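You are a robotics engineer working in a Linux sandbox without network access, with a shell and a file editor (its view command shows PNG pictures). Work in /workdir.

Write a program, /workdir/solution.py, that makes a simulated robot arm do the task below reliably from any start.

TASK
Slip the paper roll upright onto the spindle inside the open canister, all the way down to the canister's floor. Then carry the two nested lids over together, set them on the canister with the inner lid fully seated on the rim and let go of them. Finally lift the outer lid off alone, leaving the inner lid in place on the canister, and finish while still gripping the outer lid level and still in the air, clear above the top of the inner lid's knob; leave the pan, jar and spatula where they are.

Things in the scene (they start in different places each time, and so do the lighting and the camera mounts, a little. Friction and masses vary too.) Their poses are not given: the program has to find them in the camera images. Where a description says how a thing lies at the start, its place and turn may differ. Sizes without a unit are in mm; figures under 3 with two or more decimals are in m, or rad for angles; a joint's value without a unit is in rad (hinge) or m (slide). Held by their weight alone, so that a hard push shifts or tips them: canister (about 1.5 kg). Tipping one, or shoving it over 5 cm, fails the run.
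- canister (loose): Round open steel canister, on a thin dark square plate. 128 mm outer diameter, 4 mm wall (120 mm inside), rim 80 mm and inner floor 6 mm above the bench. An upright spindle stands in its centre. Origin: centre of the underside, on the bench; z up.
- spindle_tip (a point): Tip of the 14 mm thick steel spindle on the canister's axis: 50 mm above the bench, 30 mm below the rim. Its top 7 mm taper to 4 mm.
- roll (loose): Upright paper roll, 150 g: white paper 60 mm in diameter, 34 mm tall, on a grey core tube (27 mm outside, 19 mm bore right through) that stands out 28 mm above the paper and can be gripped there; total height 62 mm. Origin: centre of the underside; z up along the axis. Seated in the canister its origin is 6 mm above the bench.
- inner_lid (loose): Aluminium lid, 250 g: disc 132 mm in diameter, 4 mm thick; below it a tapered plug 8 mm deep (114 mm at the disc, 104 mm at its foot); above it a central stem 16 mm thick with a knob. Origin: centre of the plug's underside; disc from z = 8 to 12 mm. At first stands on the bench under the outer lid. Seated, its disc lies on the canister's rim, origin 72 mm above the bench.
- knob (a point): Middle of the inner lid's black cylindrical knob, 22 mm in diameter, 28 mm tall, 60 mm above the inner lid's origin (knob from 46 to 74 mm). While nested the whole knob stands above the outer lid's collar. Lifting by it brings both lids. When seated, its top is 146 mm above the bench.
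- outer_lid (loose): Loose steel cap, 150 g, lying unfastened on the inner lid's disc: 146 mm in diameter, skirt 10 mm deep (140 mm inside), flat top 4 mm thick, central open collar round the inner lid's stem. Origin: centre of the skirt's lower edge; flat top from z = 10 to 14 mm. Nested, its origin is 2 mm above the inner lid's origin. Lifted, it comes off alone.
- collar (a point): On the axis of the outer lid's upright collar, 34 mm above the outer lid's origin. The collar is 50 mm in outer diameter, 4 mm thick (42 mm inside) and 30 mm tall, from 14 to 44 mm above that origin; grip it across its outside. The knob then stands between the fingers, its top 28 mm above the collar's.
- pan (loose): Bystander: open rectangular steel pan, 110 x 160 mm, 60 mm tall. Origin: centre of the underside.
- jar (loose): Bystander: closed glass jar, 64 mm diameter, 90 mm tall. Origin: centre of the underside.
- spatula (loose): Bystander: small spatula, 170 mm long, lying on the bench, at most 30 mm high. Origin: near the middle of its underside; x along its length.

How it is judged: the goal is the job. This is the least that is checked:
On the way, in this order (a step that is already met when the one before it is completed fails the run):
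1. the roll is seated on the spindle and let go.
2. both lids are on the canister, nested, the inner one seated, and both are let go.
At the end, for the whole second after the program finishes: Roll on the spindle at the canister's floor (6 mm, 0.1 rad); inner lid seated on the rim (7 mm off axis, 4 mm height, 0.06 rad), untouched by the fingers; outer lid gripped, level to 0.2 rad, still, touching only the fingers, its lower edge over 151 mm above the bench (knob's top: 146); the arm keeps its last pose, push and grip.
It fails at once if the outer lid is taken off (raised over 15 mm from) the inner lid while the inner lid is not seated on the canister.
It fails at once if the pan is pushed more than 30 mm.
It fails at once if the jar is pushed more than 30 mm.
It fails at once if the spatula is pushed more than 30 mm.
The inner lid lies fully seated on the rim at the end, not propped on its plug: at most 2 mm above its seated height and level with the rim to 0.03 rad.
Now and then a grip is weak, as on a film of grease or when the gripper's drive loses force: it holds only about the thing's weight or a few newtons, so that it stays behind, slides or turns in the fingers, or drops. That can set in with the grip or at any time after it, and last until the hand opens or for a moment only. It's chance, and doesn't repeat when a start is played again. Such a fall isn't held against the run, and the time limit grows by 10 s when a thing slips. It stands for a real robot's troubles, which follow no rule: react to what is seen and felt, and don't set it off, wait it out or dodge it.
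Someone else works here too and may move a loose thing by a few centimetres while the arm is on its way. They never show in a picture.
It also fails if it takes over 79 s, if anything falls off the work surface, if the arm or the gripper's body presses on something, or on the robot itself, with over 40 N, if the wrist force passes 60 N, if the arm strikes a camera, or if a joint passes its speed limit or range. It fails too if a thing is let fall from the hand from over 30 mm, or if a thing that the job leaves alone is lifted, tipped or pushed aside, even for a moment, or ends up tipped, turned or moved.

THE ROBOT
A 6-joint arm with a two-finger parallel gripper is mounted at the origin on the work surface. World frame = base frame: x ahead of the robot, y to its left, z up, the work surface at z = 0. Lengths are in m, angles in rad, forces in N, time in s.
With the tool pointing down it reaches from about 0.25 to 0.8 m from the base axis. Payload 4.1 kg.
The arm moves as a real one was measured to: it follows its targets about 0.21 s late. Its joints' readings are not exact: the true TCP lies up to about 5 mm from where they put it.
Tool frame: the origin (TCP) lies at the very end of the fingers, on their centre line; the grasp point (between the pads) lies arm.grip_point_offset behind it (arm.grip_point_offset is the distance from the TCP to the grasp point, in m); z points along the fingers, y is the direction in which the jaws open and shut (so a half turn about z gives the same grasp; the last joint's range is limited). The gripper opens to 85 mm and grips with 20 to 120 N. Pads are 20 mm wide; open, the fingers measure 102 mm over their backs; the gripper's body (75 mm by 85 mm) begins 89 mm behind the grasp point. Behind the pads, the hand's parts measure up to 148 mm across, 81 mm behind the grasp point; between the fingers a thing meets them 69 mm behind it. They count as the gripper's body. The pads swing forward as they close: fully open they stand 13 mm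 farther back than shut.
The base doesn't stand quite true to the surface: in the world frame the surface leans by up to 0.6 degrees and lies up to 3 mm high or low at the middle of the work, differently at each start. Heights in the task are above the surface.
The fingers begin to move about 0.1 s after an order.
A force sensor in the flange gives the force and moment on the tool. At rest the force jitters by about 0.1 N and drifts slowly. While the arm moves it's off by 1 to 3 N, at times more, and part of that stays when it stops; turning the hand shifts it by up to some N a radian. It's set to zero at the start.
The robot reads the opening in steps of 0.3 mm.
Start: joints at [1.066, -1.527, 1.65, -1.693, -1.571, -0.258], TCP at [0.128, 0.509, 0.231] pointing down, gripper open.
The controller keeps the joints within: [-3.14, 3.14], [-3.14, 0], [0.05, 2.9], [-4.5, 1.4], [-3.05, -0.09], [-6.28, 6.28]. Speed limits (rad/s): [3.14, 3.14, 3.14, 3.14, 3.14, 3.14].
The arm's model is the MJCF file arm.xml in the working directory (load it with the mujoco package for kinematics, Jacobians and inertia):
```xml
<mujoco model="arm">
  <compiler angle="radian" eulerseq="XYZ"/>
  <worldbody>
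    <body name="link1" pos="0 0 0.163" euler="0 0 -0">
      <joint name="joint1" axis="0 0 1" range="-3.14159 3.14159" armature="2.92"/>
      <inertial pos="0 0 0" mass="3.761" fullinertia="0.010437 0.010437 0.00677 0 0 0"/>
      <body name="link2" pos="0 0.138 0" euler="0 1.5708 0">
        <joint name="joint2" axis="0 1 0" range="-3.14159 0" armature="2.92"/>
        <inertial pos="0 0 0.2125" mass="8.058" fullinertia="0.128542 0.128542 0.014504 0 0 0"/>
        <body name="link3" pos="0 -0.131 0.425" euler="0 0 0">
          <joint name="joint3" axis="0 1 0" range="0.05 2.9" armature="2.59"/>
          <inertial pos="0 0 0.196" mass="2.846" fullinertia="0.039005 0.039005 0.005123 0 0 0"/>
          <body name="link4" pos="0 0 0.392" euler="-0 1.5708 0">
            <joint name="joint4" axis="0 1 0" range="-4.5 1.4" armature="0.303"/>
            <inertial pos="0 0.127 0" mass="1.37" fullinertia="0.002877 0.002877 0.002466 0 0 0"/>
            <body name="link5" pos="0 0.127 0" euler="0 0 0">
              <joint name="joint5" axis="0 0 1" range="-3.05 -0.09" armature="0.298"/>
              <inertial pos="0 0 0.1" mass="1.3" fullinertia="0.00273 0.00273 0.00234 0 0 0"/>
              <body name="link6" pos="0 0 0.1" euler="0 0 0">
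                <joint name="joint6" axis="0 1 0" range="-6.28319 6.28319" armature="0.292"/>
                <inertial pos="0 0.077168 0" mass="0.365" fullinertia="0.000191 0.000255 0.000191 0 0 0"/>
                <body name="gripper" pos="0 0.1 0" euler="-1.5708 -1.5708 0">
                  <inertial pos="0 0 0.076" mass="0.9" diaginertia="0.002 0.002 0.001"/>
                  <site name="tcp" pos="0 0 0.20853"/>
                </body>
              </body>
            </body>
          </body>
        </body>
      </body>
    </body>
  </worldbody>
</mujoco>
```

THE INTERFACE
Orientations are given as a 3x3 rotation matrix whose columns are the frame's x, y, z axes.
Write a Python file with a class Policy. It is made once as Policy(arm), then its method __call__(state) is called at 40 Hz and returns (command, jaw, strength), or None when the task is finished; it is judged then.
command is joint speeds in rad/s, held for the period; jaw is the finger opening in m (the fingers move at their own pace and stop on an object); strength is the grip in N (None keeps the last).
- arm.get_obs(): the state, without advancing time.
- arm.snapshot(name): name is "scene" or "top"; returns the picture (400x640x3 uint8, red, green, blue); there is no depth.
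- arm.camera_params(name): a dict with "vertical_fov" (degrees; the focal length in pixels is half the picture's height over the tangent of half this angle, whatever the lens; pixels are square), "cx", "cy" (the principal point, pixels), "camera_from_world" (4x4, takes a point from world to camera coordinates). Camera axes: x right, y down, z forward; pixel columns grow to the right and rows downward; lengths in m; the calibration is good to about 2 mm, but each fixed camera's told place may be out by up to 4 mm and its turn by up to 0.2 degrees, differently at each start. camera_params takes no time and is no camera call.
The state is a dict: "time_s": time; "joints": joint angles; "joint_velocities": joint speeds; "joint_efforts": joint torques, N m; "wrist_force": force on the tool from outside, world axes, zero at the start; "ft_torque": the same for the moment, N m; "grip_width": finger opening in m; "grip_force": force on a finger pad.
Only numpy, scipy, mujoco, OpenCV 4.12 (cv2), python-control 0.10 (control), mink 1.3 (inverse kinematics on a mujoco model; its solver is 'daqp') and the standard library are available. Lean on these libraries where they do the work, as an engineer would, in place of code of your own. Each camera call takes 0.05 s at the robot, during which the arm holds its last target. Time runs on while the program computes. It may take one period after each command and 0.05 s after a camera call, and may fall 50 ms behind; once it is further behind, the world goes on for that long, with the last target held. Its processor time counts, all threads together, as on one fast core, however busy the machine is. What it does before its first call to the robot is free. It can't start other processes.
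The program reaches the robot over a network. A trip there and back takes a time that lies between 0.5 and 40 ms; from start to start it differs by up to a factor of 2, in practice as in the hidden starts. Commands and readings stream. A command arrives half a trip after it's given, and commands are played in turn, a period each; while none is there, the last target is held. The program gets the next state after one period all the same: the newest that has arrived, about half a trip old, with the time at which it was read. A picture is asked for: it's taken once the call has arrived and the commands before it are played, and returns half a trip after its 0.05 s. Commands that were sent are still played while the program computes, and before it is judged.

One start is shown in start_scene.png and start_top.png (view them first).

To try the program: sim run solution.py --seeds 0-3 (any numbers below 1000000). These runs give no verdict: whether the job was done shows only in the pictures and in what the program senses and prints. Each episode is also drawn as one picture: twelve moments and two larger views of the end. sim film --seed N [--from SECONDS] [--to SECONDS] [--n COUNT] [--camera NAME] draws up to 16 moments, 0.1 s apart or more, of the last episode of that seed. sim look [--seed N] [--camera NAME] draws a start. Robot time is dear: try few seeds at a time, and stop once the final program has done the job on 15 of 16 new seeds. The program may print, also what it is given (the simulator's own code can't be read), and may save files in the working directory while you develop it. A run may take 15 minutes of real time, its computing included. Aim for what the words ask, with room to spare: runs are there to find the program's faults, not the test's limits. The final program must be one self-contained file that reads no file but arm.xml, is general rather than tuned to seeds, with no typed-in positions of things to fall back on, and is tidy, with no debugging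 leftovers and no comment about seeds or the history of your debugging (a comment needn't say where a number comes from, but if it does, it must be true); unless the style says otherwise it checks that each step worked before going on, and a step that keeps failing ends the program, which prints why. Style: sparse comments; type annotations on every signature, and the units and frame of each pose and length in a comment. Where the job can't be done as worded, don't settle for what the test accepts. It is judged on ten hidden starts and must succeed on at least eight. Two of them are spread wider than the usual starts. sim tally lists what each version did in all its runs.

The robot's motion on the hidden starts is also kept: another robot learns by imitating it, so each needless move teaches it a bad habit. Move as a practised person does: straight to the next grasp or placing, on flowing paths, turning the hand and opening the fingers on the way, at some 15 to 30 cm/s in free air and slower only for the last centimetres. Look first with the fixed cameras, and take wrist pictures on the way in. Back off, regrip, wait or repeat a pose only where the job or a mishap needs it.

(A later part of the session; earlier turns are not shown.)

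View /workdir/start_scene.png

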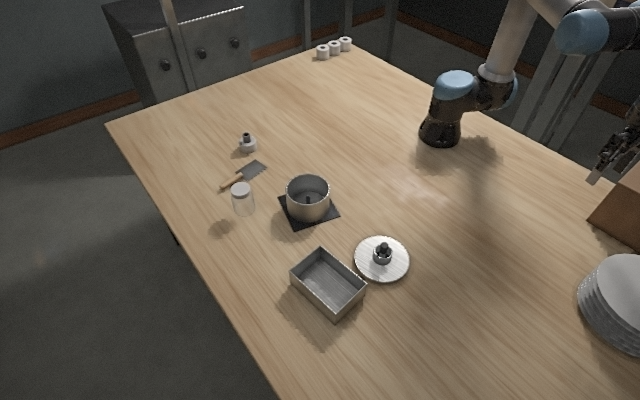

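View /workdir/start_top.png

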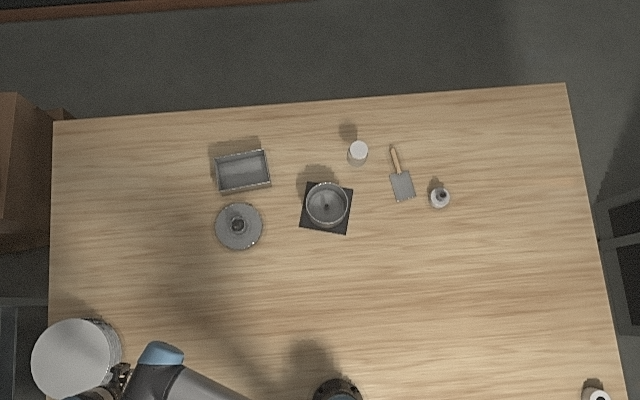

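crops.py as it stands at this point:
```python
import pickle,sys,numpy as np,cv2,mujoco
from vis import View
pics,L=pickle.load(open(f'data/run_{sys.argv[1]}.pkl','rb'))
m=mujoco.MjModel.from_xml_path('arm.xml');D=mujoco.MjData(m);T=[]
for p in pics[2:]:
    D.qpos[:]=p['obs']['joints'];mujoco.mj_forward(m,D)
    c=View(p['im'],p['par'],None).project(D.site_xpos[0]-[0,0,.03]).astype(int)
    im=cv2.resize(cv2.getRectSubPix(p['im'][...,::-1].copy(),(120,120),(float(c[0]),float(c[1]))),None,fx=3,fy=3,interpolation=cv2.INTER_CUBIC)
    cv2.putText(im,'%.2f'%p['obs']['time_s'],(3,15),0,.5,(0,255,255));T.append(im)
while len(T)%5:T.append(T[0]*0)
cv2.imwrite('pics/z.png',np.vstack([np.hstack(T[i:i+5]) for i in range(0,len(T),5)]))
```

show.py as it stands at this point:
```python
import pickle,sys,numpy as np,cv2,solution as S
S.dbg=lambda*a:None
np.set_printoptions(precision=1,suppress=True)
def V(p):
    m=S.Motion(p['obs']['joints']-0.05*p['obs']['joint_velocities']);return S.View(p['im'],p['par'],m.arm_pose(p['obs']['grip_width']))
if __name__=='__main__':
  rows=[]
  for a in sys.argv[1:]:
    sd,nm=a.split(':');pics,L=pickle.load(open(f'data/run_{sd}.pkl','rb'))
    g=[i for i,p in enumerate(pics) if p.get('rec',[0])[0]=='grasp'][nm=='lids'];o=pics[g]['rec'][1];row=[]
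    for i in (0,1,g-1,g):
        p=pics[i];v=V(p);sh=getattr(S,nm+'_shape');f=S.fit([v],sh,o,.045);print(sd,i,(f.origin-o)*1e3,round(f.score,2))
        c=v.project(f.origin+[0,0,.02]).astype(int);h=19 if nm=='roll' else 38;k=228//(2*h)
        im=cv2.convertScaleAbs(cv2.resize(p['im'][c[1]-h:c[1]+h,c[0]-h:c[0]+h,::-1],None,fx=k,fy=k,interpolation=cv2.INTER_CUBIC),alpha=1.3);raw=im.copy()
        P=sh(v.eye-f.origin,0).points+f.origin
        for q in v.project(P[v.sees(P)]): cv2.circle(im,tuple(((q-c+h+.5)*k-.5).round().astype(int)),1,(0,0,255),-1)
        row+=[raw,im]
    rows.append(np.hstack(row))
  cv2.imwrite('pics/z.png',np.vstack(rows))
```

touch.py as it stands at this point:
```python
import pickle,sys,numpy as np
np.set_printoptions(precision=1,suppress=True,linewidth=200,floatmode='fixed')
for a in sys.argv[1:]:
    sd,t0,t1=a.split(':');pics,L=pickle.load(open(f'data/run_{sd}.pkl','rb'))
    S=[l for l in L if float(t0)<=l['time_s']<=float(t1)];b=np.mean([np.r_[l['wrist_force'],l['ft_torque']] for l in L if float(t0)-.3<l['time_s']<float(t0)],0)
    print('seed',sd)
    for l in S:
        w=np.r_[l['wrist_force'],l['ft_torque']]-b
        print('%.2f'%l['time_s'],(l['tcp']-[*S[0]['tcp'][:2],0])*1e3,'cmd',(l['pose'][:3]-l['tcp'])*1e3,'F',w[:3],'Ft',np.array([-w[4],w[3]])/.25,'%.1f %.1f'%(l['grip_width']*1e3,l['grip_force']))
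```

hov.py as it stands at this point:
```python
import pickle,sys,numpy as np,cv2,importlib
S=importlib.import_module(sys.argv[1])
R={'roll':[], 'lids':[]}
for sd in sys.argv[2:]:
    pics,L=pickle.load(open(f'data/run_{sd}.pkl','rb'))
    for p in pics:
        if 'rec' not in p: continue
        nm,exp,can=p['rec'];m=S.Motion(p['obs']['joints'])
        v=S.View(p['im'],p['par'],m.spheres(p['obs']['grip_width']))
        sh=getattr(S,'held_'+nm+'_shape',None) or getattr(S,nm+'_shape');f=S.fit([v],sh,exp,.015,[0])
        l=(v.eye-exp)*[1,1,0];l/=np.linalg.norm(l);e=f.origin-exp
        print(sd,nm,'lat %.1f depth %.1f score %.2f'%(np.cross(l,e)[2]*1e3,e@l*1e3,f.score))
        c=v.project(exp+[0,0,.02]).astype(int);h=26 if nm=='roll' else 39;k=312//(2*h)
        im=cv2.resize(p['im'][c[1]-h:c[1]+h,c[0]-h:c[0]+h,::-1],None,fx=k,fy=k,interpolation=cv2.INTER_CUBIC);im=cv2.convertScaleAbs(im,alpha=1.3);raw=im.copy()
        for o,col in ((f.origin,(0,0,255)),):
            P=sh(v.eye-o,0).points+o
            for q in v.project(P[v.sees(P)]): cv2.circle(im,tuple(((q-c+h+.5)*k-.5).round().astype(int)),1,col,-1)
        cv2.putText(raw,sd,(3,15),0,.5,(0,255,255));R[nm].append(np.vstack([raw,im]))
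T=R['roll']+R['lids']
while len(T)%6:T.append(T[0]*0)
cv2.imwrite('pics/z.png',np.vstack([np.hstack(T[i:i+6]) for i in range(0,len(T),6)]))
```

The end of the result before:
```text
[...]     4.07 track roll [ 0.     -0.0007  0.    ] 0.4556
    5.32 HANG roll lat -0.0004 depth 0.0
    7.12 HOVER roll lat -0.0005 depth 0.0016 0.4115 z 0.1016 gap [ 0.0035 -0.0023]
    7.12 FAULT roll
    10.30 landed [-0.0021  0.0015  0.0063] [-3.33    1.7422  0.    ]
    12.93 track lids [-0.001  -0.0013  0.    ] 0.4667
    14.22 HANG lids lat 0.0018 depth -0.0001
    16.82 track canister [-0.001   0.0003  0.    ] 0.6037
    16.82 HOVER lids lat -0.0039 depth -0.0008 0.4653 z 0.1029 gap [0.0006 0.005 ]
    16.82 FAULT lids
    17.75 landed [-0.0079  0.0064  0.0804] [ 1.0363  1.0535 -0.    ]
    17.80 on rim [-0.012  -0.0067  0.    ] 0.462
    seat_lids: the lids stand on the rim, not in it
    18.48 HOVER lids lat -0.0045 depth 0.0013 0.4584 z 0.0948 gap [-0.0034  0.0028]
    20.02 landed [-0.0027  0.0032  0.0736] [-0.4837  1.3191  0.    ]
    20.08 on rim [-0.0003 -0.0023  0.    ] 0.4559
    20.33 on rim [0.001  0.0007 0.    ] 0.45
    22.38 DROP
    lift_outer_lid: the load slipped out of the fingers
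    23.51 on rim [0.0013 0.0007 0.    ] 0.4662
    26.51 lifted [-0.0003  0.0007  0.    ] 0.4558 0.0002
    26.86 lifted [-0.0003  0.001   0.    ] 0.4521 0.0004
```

```bash
cd /workdir; python crops.py 25; python touch.py 25:17.1:17.8 | cut -c1-130
```

View /workdir/pics/z.png

```text
seed 25
17.11 [  0.0   0.0 138.6] cmd [ 0.6  0.4 -3.2] F [ 0.2  0.1 -0.3] Ft [-0.0 -0.0] 19.7 26.5
17.13 [  0.1   0.1 138.2] cmd [ 0.5  0.3 -3.2] F [-0.2  0.1 -0.2] Ft [-0.0 -0.1] 19.7 26.5
17.16 [  0.2   0.2 137.9] cmd [ 0.5  0.2 -3.1] F [-0.3 -0.1  0.1] Ft [ 0.0 -0.0] 19.7 26.5
17.18 [  0.2   0.3 137.5] cmd [ 0.4  0.1 -3.1] F [ 0.0 -0.1  0.2] Ft [ 0.0 -0.0] 19.7 26.5
17.21 [  0.3   0.3 137.1] cmd [ 0.4  0.1 -3.1] F [-0.3 -0.1  0.0] Ft [ 0.0 -0.1] 19.7 26.5
17.23 [  0.3   0.4 136.7] cmd [ 0.3  0.0 -3.1] F [-0.2  0.1  0.3] Ft [-0.0 -0.1] 19.7 26.5
17.26 [  0.3   0.4 136.4] cmd [ 0.3  0.0 -3.1] F [0.1 0.0 0.2] Ft [-0.0 -0.1] 19.7 26.5
17.28 [  0.3   0.4 136.0] cmd [ 0.3 -0.0 -3.1] F [ 0.3  0.2 -0.1] Ft [-0.1 -0.1] 19.7 26.5
17.31 [  0.4   0.4 135.6] cmd [ 0.3 -0.1 -3.1] F [-0.2  0.1  0.9] Ft [-0.3 -0.4] 19.7 26.6
17.33 [  0.4   0.4 135.2] cmd [ 0.2 -0.0 -3.1] F [-0.4  0.1  1.7] Ft [-0.2 -0.2] 19.7 26.6
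17.36 [  0.4   0.4 134.9] cmd [ 0.1 -0.1 -3.1] F [-0.5 -0.6  4.1] Ft [-0.5 -0.6] 19.7 26.8
17.38 [  0.7   0.1 134.3] cmd [-0.2  0.2  0.4] F [-1.6 -1.0  8.3] Ft [-1.8 -0.8] 19.7 27.1
17.46 [  0.8  -0.0 134.1] cmd [-0.3  0.3  0.6] F [-2.3 -1.7 13.0] Ft [-2.1 -2.1] 19.7 27.5
17.48 [  0.9  -0.1 133.9] cmd [-0.3  0.4  0.8] F [-2.9 -2.3 15.0] Ft [-3.0 -2.4] 19.7 27.7
17.51 [  0.9  -0.2 133.9] cmd [-0.4  0.5  0.8] F [-3.4 -2.4 14.9] Ft [-2.9 -2.3] 19.7 27.7
17.53 [  0.9  -0.2 133.9] cmd [-0.4  0.5  0.8] F [-1.8 -1.8 13.4] Ft [-2.0 -1.6] 19.7 27.6
17.56 [  0.9  -0.1 134.0] cmd [-0.3  0.4  0.7] F [ 0.6 -0.8  4.6] Ft [ 0.6 -0.9] 22.0 0.8
17.58 [  0.7   0.1 133.9] cmd [-0.2  0.2  0.8] F [0.2 0.1 3.6] Ft [ 0.0 -0.0] 25.8 0.0
17.61 [  0.6   0.2 133.9] cmd [-0.1  0.1  0.8] F [-0.0  0.1  3.7] Ft [-0.1 -0.0] 29.5 0.0
17.63 [  0.5   0.3 134.2] cmd [-0.0  0.0  0.5] F [-0.2 -0.1  3.8] Ft [ 0.0 -0.1] 33.2 0.0
17.72 [  0.5   0.3 134.3] cmd [-0.0  0.0  0.3] F [0.1 0.1 3.8] Ft [-0.0 -0.0] 45.4 0.0
17.74 [  0.5   0.3 134.3] cmd [-0.0  0.0  0.2] F [-0.0 -0.0  3.9] Ft [-0.0 -0.0] 49.2 0.0
17.77 [  0.5   0.3 134.4] cmd [-0.0  0.0 -0.1] F [ 0.1 -0.0  3.8] Ft [-0.0 -0.1] 53.2 0.0
17.79 [  0.6   0.3 134.5] cmd [-0.0  0.0 -0.4] F [ 0.3 -0.1  3.9] Ft [-0.0 -0.1] 57.0 0.0
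```

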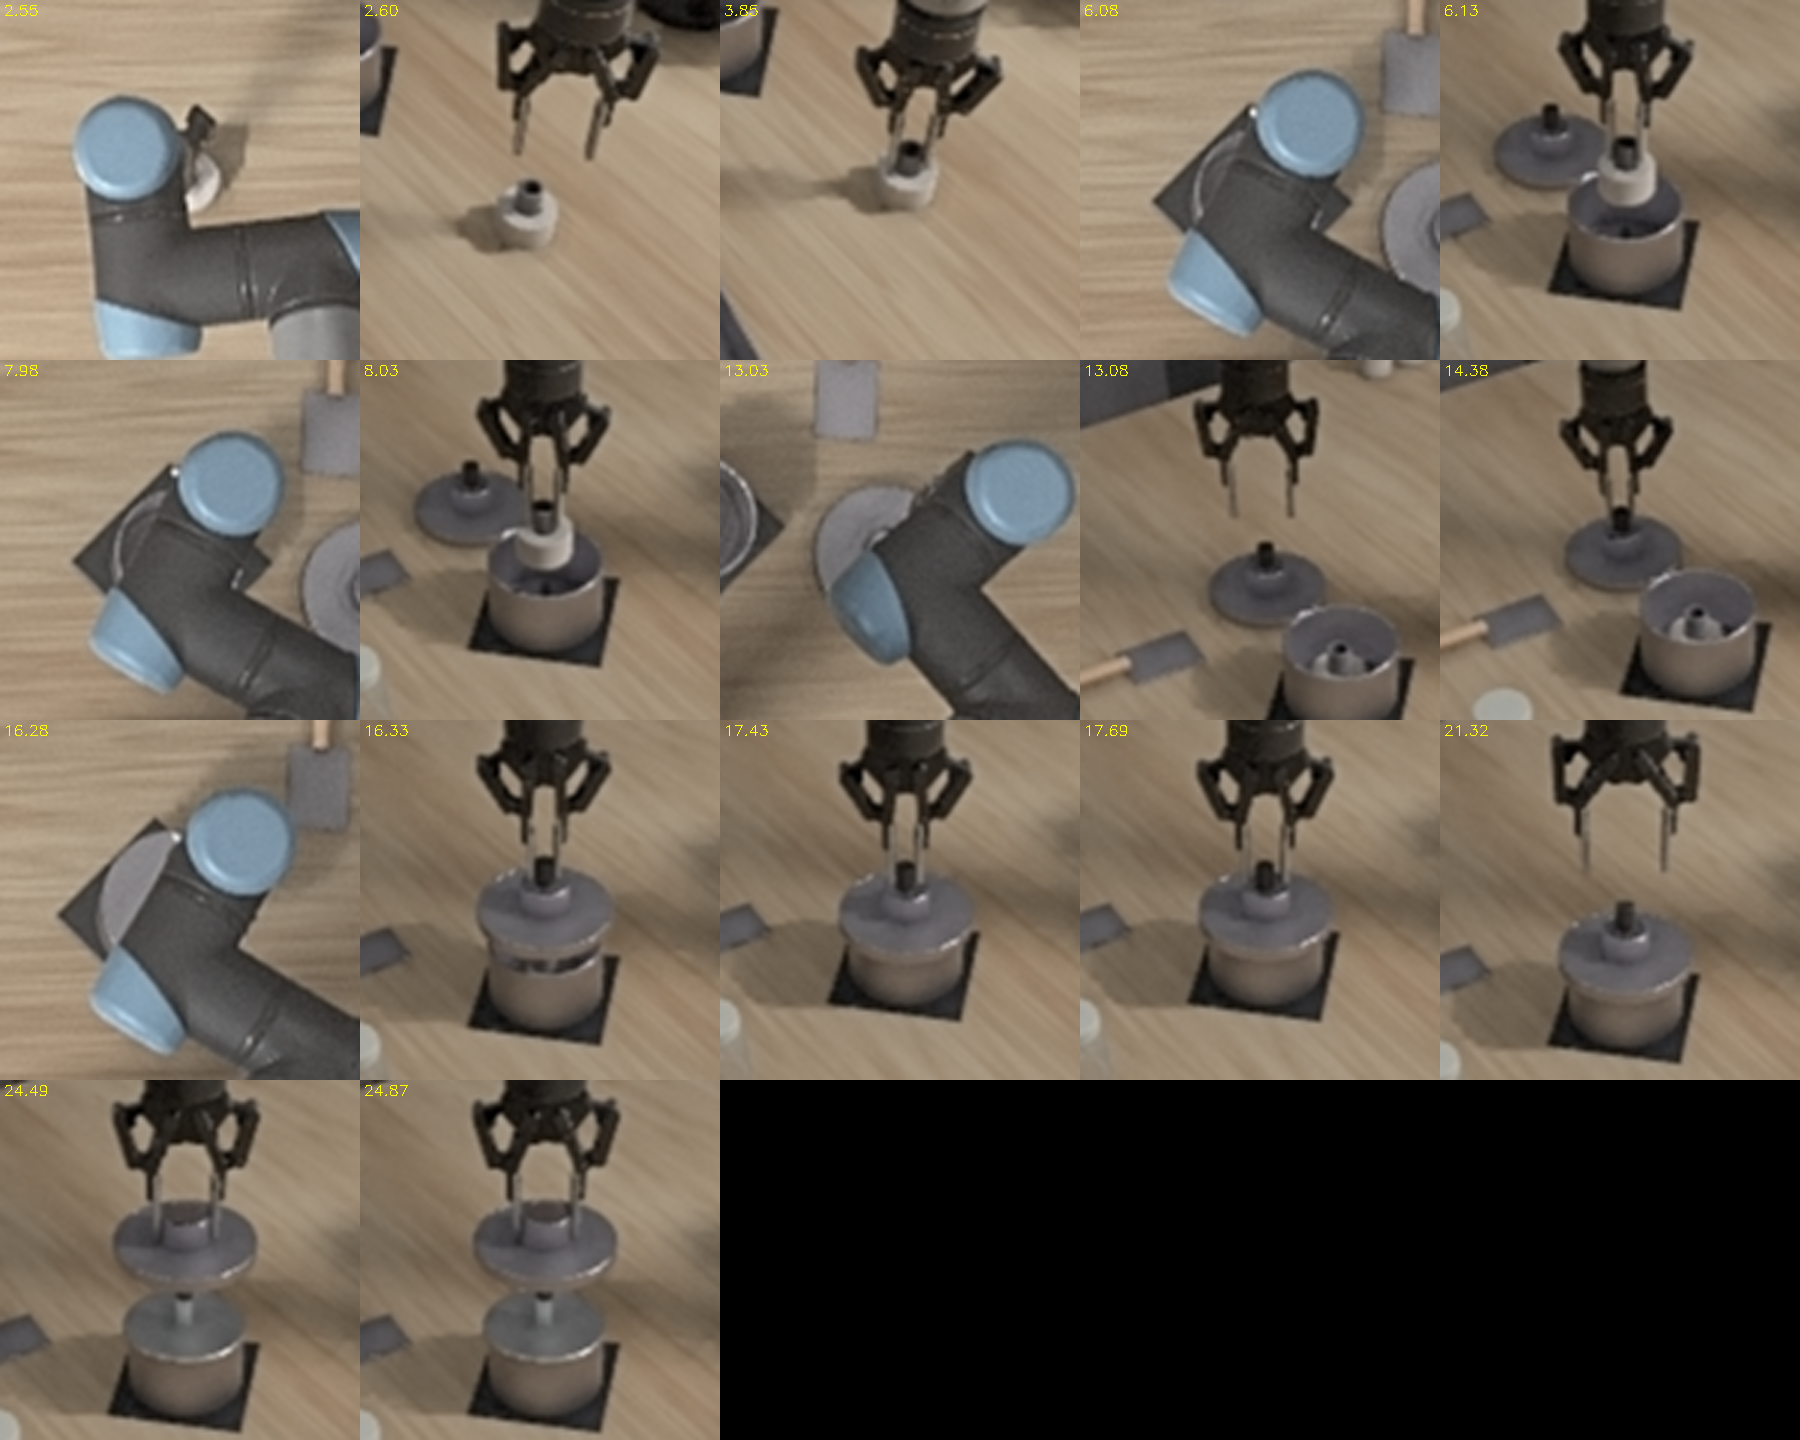

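```bash
cd /workdir; cat > ray.py <<'E'
import pickle,numpy as np,solution as S,cv2
from show import V
np.set_printoptions(precision=2,suppress=True,linewidth=200);T=[]
class A:
    def __init__(s,p): s.p=p
    def get_obs(s): return s.p[0]['obs']
    def camera_params(s,n): return s.p[n=='scene']['par']
    def snapshot(s,n): return s.p[n=='scene']['im']
for sd in list(range(9,17))+[20,21,22,23,24,25,26,7,8,2]:
    pics,L=pickle.load(open(f'data/run_{sd}.pkl','rb'));P=S.Policy(A(pics));P.survey(P.canister,P.look('top'),P.look('scene'))
    i=[i for i,p in enumerate(pics) if p.get('rec',[0])[0]=='lids'][-1];_,exp,can=pics[i]['rec'];top,sc=V(pics[i-1]),V(pics[i])
    f=S.fit(sc,S.lids_shape,exp,.021);ray=(sc.eye-f.origin)/(sc.eye-f.origin)[2];h=np.arange(-.014,.0141,.0005)
    o=f.origin-P.canister.bias+top.arm.tcp-sc.arm.tcp
    ol=S.outer_lid_shape(top.eye-o,0);s=S.match(top,ol,o,h[:,None]*ray);k=s.argmax()
    l=P.sight_line(exp);land=V(pics[i+1]).arm.tcp[2]+exp[2]-sc.arm.tcp[2]
    print(sd,'n',top.sees(ol.points+o).sum(),'score %.2f (%.2f)  dz %.1f  predicted land %.1f actual %.1f  true depth err %.1f'%(s[k],s[abs(h-h[k])>.004].max(),h[k]*1e3,72-h[k]*1e3,land*1e3,(f.origin+h[k]*ray-exp)@l*1e3))
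    o=o+h[k]*ray;c=top.project(o).astype(int);im=cv2.resize(pics[i-1]['im'][c[1]-38:c[1]+38,c[0]-38:c[0]+38,::-1],None,fx=4,fy=4,interpolation=cv2.INTER_CUBIC)
    for q in top.project((ol.points+o)[top.sees(ol.points+o)]): cv2.circle(im,tuple(((q-c+38.5)*4-.5).round().astype(int)),1,(0,0,255),-1)
    cv2.putText(im,str(sd),(3,15),0,.5,(0,255,255));T.append(im)
cv2.imwrite('pics/z.png',np.vstack([np.hstack(T[i:i+6]) for i in range(0,len(T),6)]))
E
python ray.py
```

View /workdir/pics/z.png

```text
9 n 0 score 0.00 (0.00)  dz -14.0  predicted land 86.0 actual 75.8  true depth err -14.0
10 n 7 score 0.31 (0.26)  dz -1.5  predicted land 73.5 actual 73.3  true depth err 1.6
11 n 6 score 0.26 (0.25)  dz -9.0  predicted land 81.0 actual 76.7  true depth err -2.0
12 n 10 score 0.27 (0.25)  dz 2.0  predicted land 70.0 actual 70.3  true depth err 3.9
13 n 2 score 0.16 (0.16)  dz 9.0  predicted land 63.0 actual 71.9  true depth err 6.8
14 n 20 score 0.34 (0.27)  dz -1.5  predicted land 73.5 actual 73.8  true depth err -3.0
15 n 5 score 0.24 (0.24)  dz -4.5  predicted land 76.5 actual 70.8  true depth err -3.5
16 n 16 score 0.32 (0.25)  dz 0.0  predicted land 72.0 actual 71.5  true depth err 0.8
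20 n 15 score 0.35 (0.31)  dz 0.0  predicted land 72.0 actual 75.6  true depth err 1.1
21 n 24 score 0.25 (0.21)  dz -8.0  predicted land 80.0 actual 79.5  true depth err -1.2
22 n 4 score 0.25 (0.25)  dz 8.0  predicted land 64.0 actual 72.3  true depth err 4.0
23 n 0 score 0.00 (0.00)  dz -14.0  predicted land 86.0 actual 75.6  true depth err -9.6
24 n 20 score 0.29 (0.28)  dz -3.5  predicted land 75.5 actual 73.6  true depth err 3.3
25 n 18 score 0.33 (0.29)  dz 6.5  predicted land 65.5 actual 78.5  true depth err 5.0
26 n 22 score 0.27 (0.24)  dz 8.0  predicted land 64.0 actual 73.3  true depth err 11.6
7 n 0 score 0.00 (0.00)  dz -14.0  predicted land 86.0 actual 75.6  true depth err -5.2
8 n 9 score 0.25 (0.24)  dz -14.0  predicted land 86.0 actual 72.4  true depth err -15.8
2 n 6 score 0.30 (0.30)  dz -2.0  predicted land 74.0 actual 74.3  true depth err 6.1
```

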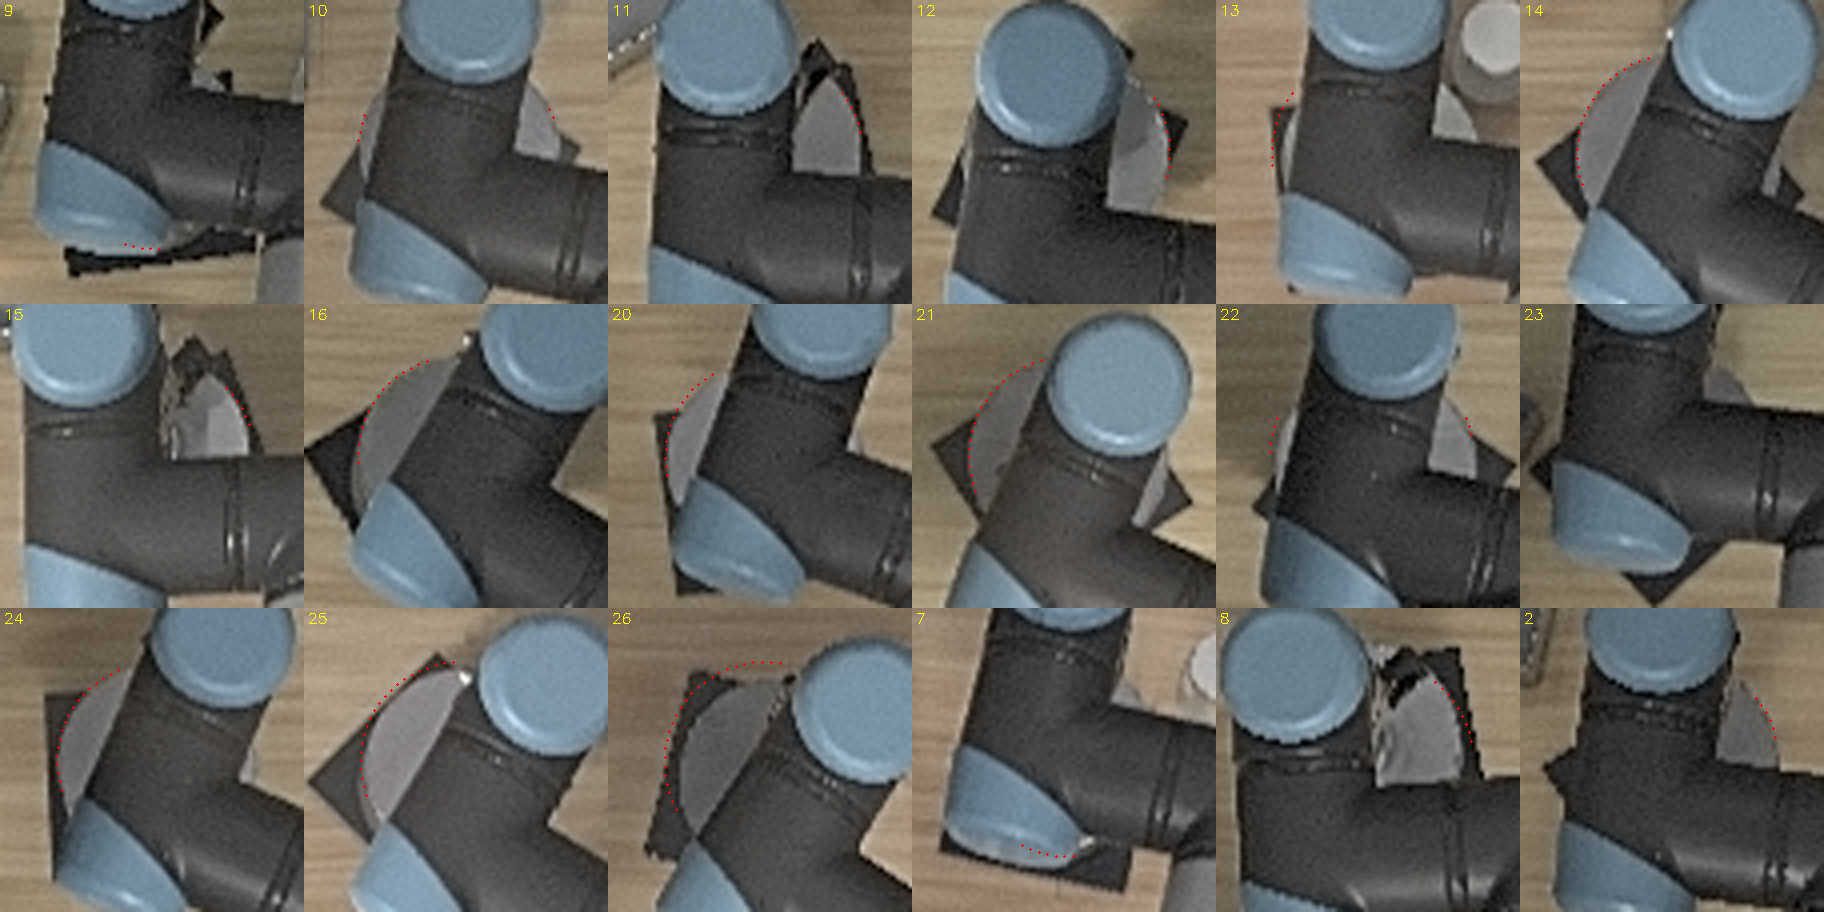

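```bash
cd /workdir; cat > inner.py <<'E'
import pickle,sys,numpy as np,solution as S,cv2
from show import V
np.set_printoptions(precision=1,suppress=True,linewidth=200);T=[]
def sh(eye,t):
    o=S.ring(.066,.012,72,(0,.5,.7))
    return o.behind(eye,.076,.105,.122)+S.cylinder(eye,.008,.012,.046,12,(0,1,0)).behind(eye,.076,.105,.122)
for sd in sys.argv[1:]:
    pics,L=pickle.load(open(f'data/run_{sd}.pkl','rb'));v=V(pics[-1]);g=v.arm.tcp*S.LEVEL
    c=S.fit(v,S.plate_shape,g,.03,S.PLATE_TURNS);seat=c.origin+.072*S.UP;f=S.fit(v,sh,seat,.015);l=(v.eye-seat)*S.LEVEL/S.span(v.eye-seat);e=(f.origin-seat)*1e3
    print(sd,'lat %.1f depth %.1f score %.2f'%(np.cross(l,e)[2],e@l,f.score))
    c=v.project(seat+.04*S.UP).astype(int);im=cv2.convertScaleAbs(cv2.resize(pics[-1]['im'][c[1]-52:c[1]+48,c[0]-38:c[0]+38,::-1],None,fx=4,fy=4,interpolation=cv2.INTER_CUBIC),alpha=1.3)
    cv2.putText(im,str(sd),(3,15),0,.5,(0,255,255));T.append(im)
while len(T)%6:T.append(T[0]*0)
cv2.imwrite('pics/z.png',np.vstack([np.hstack(T[i:i+6]) for i in range(0,len(T),6)]))
E
python inner.py 4 2 3 7 8 9 10 11 12 13 14 15 16 20 21 23 25 26
```

View /workdir/pics/z.png

```text
4 lat -0.8 depth 3.9 score 0.40
2 lat -0.6 depth 4.4 score 0.35
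3 lat -0.5 depth 4.2 score 0.37
7 lat 0.2 depth 2.7 score 0.37
8 lat 0.2 depth -0.3 score 0.54
9 lat 0.4 depth 2.1 score 0.33
10 lat -1.6 depth 4.3 score 0.34
11 lat 0.9 depth 2.8 score 0.32
12 lat -0.3 depth -0.7 score 0.41
13 lat -0.1 depth 1.7 score 0.38
14 lat 0.1 depth 1.9 score 0.31
15 lat 0.0 depth 2.8 score 0.38
16 lat -0.2 depth 2.1 score 0.37
20 lat 0.5 depth 2.1 score 0.34
21 lat -0.1 depth -5.2 score 0.41
23 lat -0.8 depth 2.2 score 0.32
25 lat -0.8 depth 2.3 score 0.37
26 lat -0.8 depth -4.4 score 0.40
```

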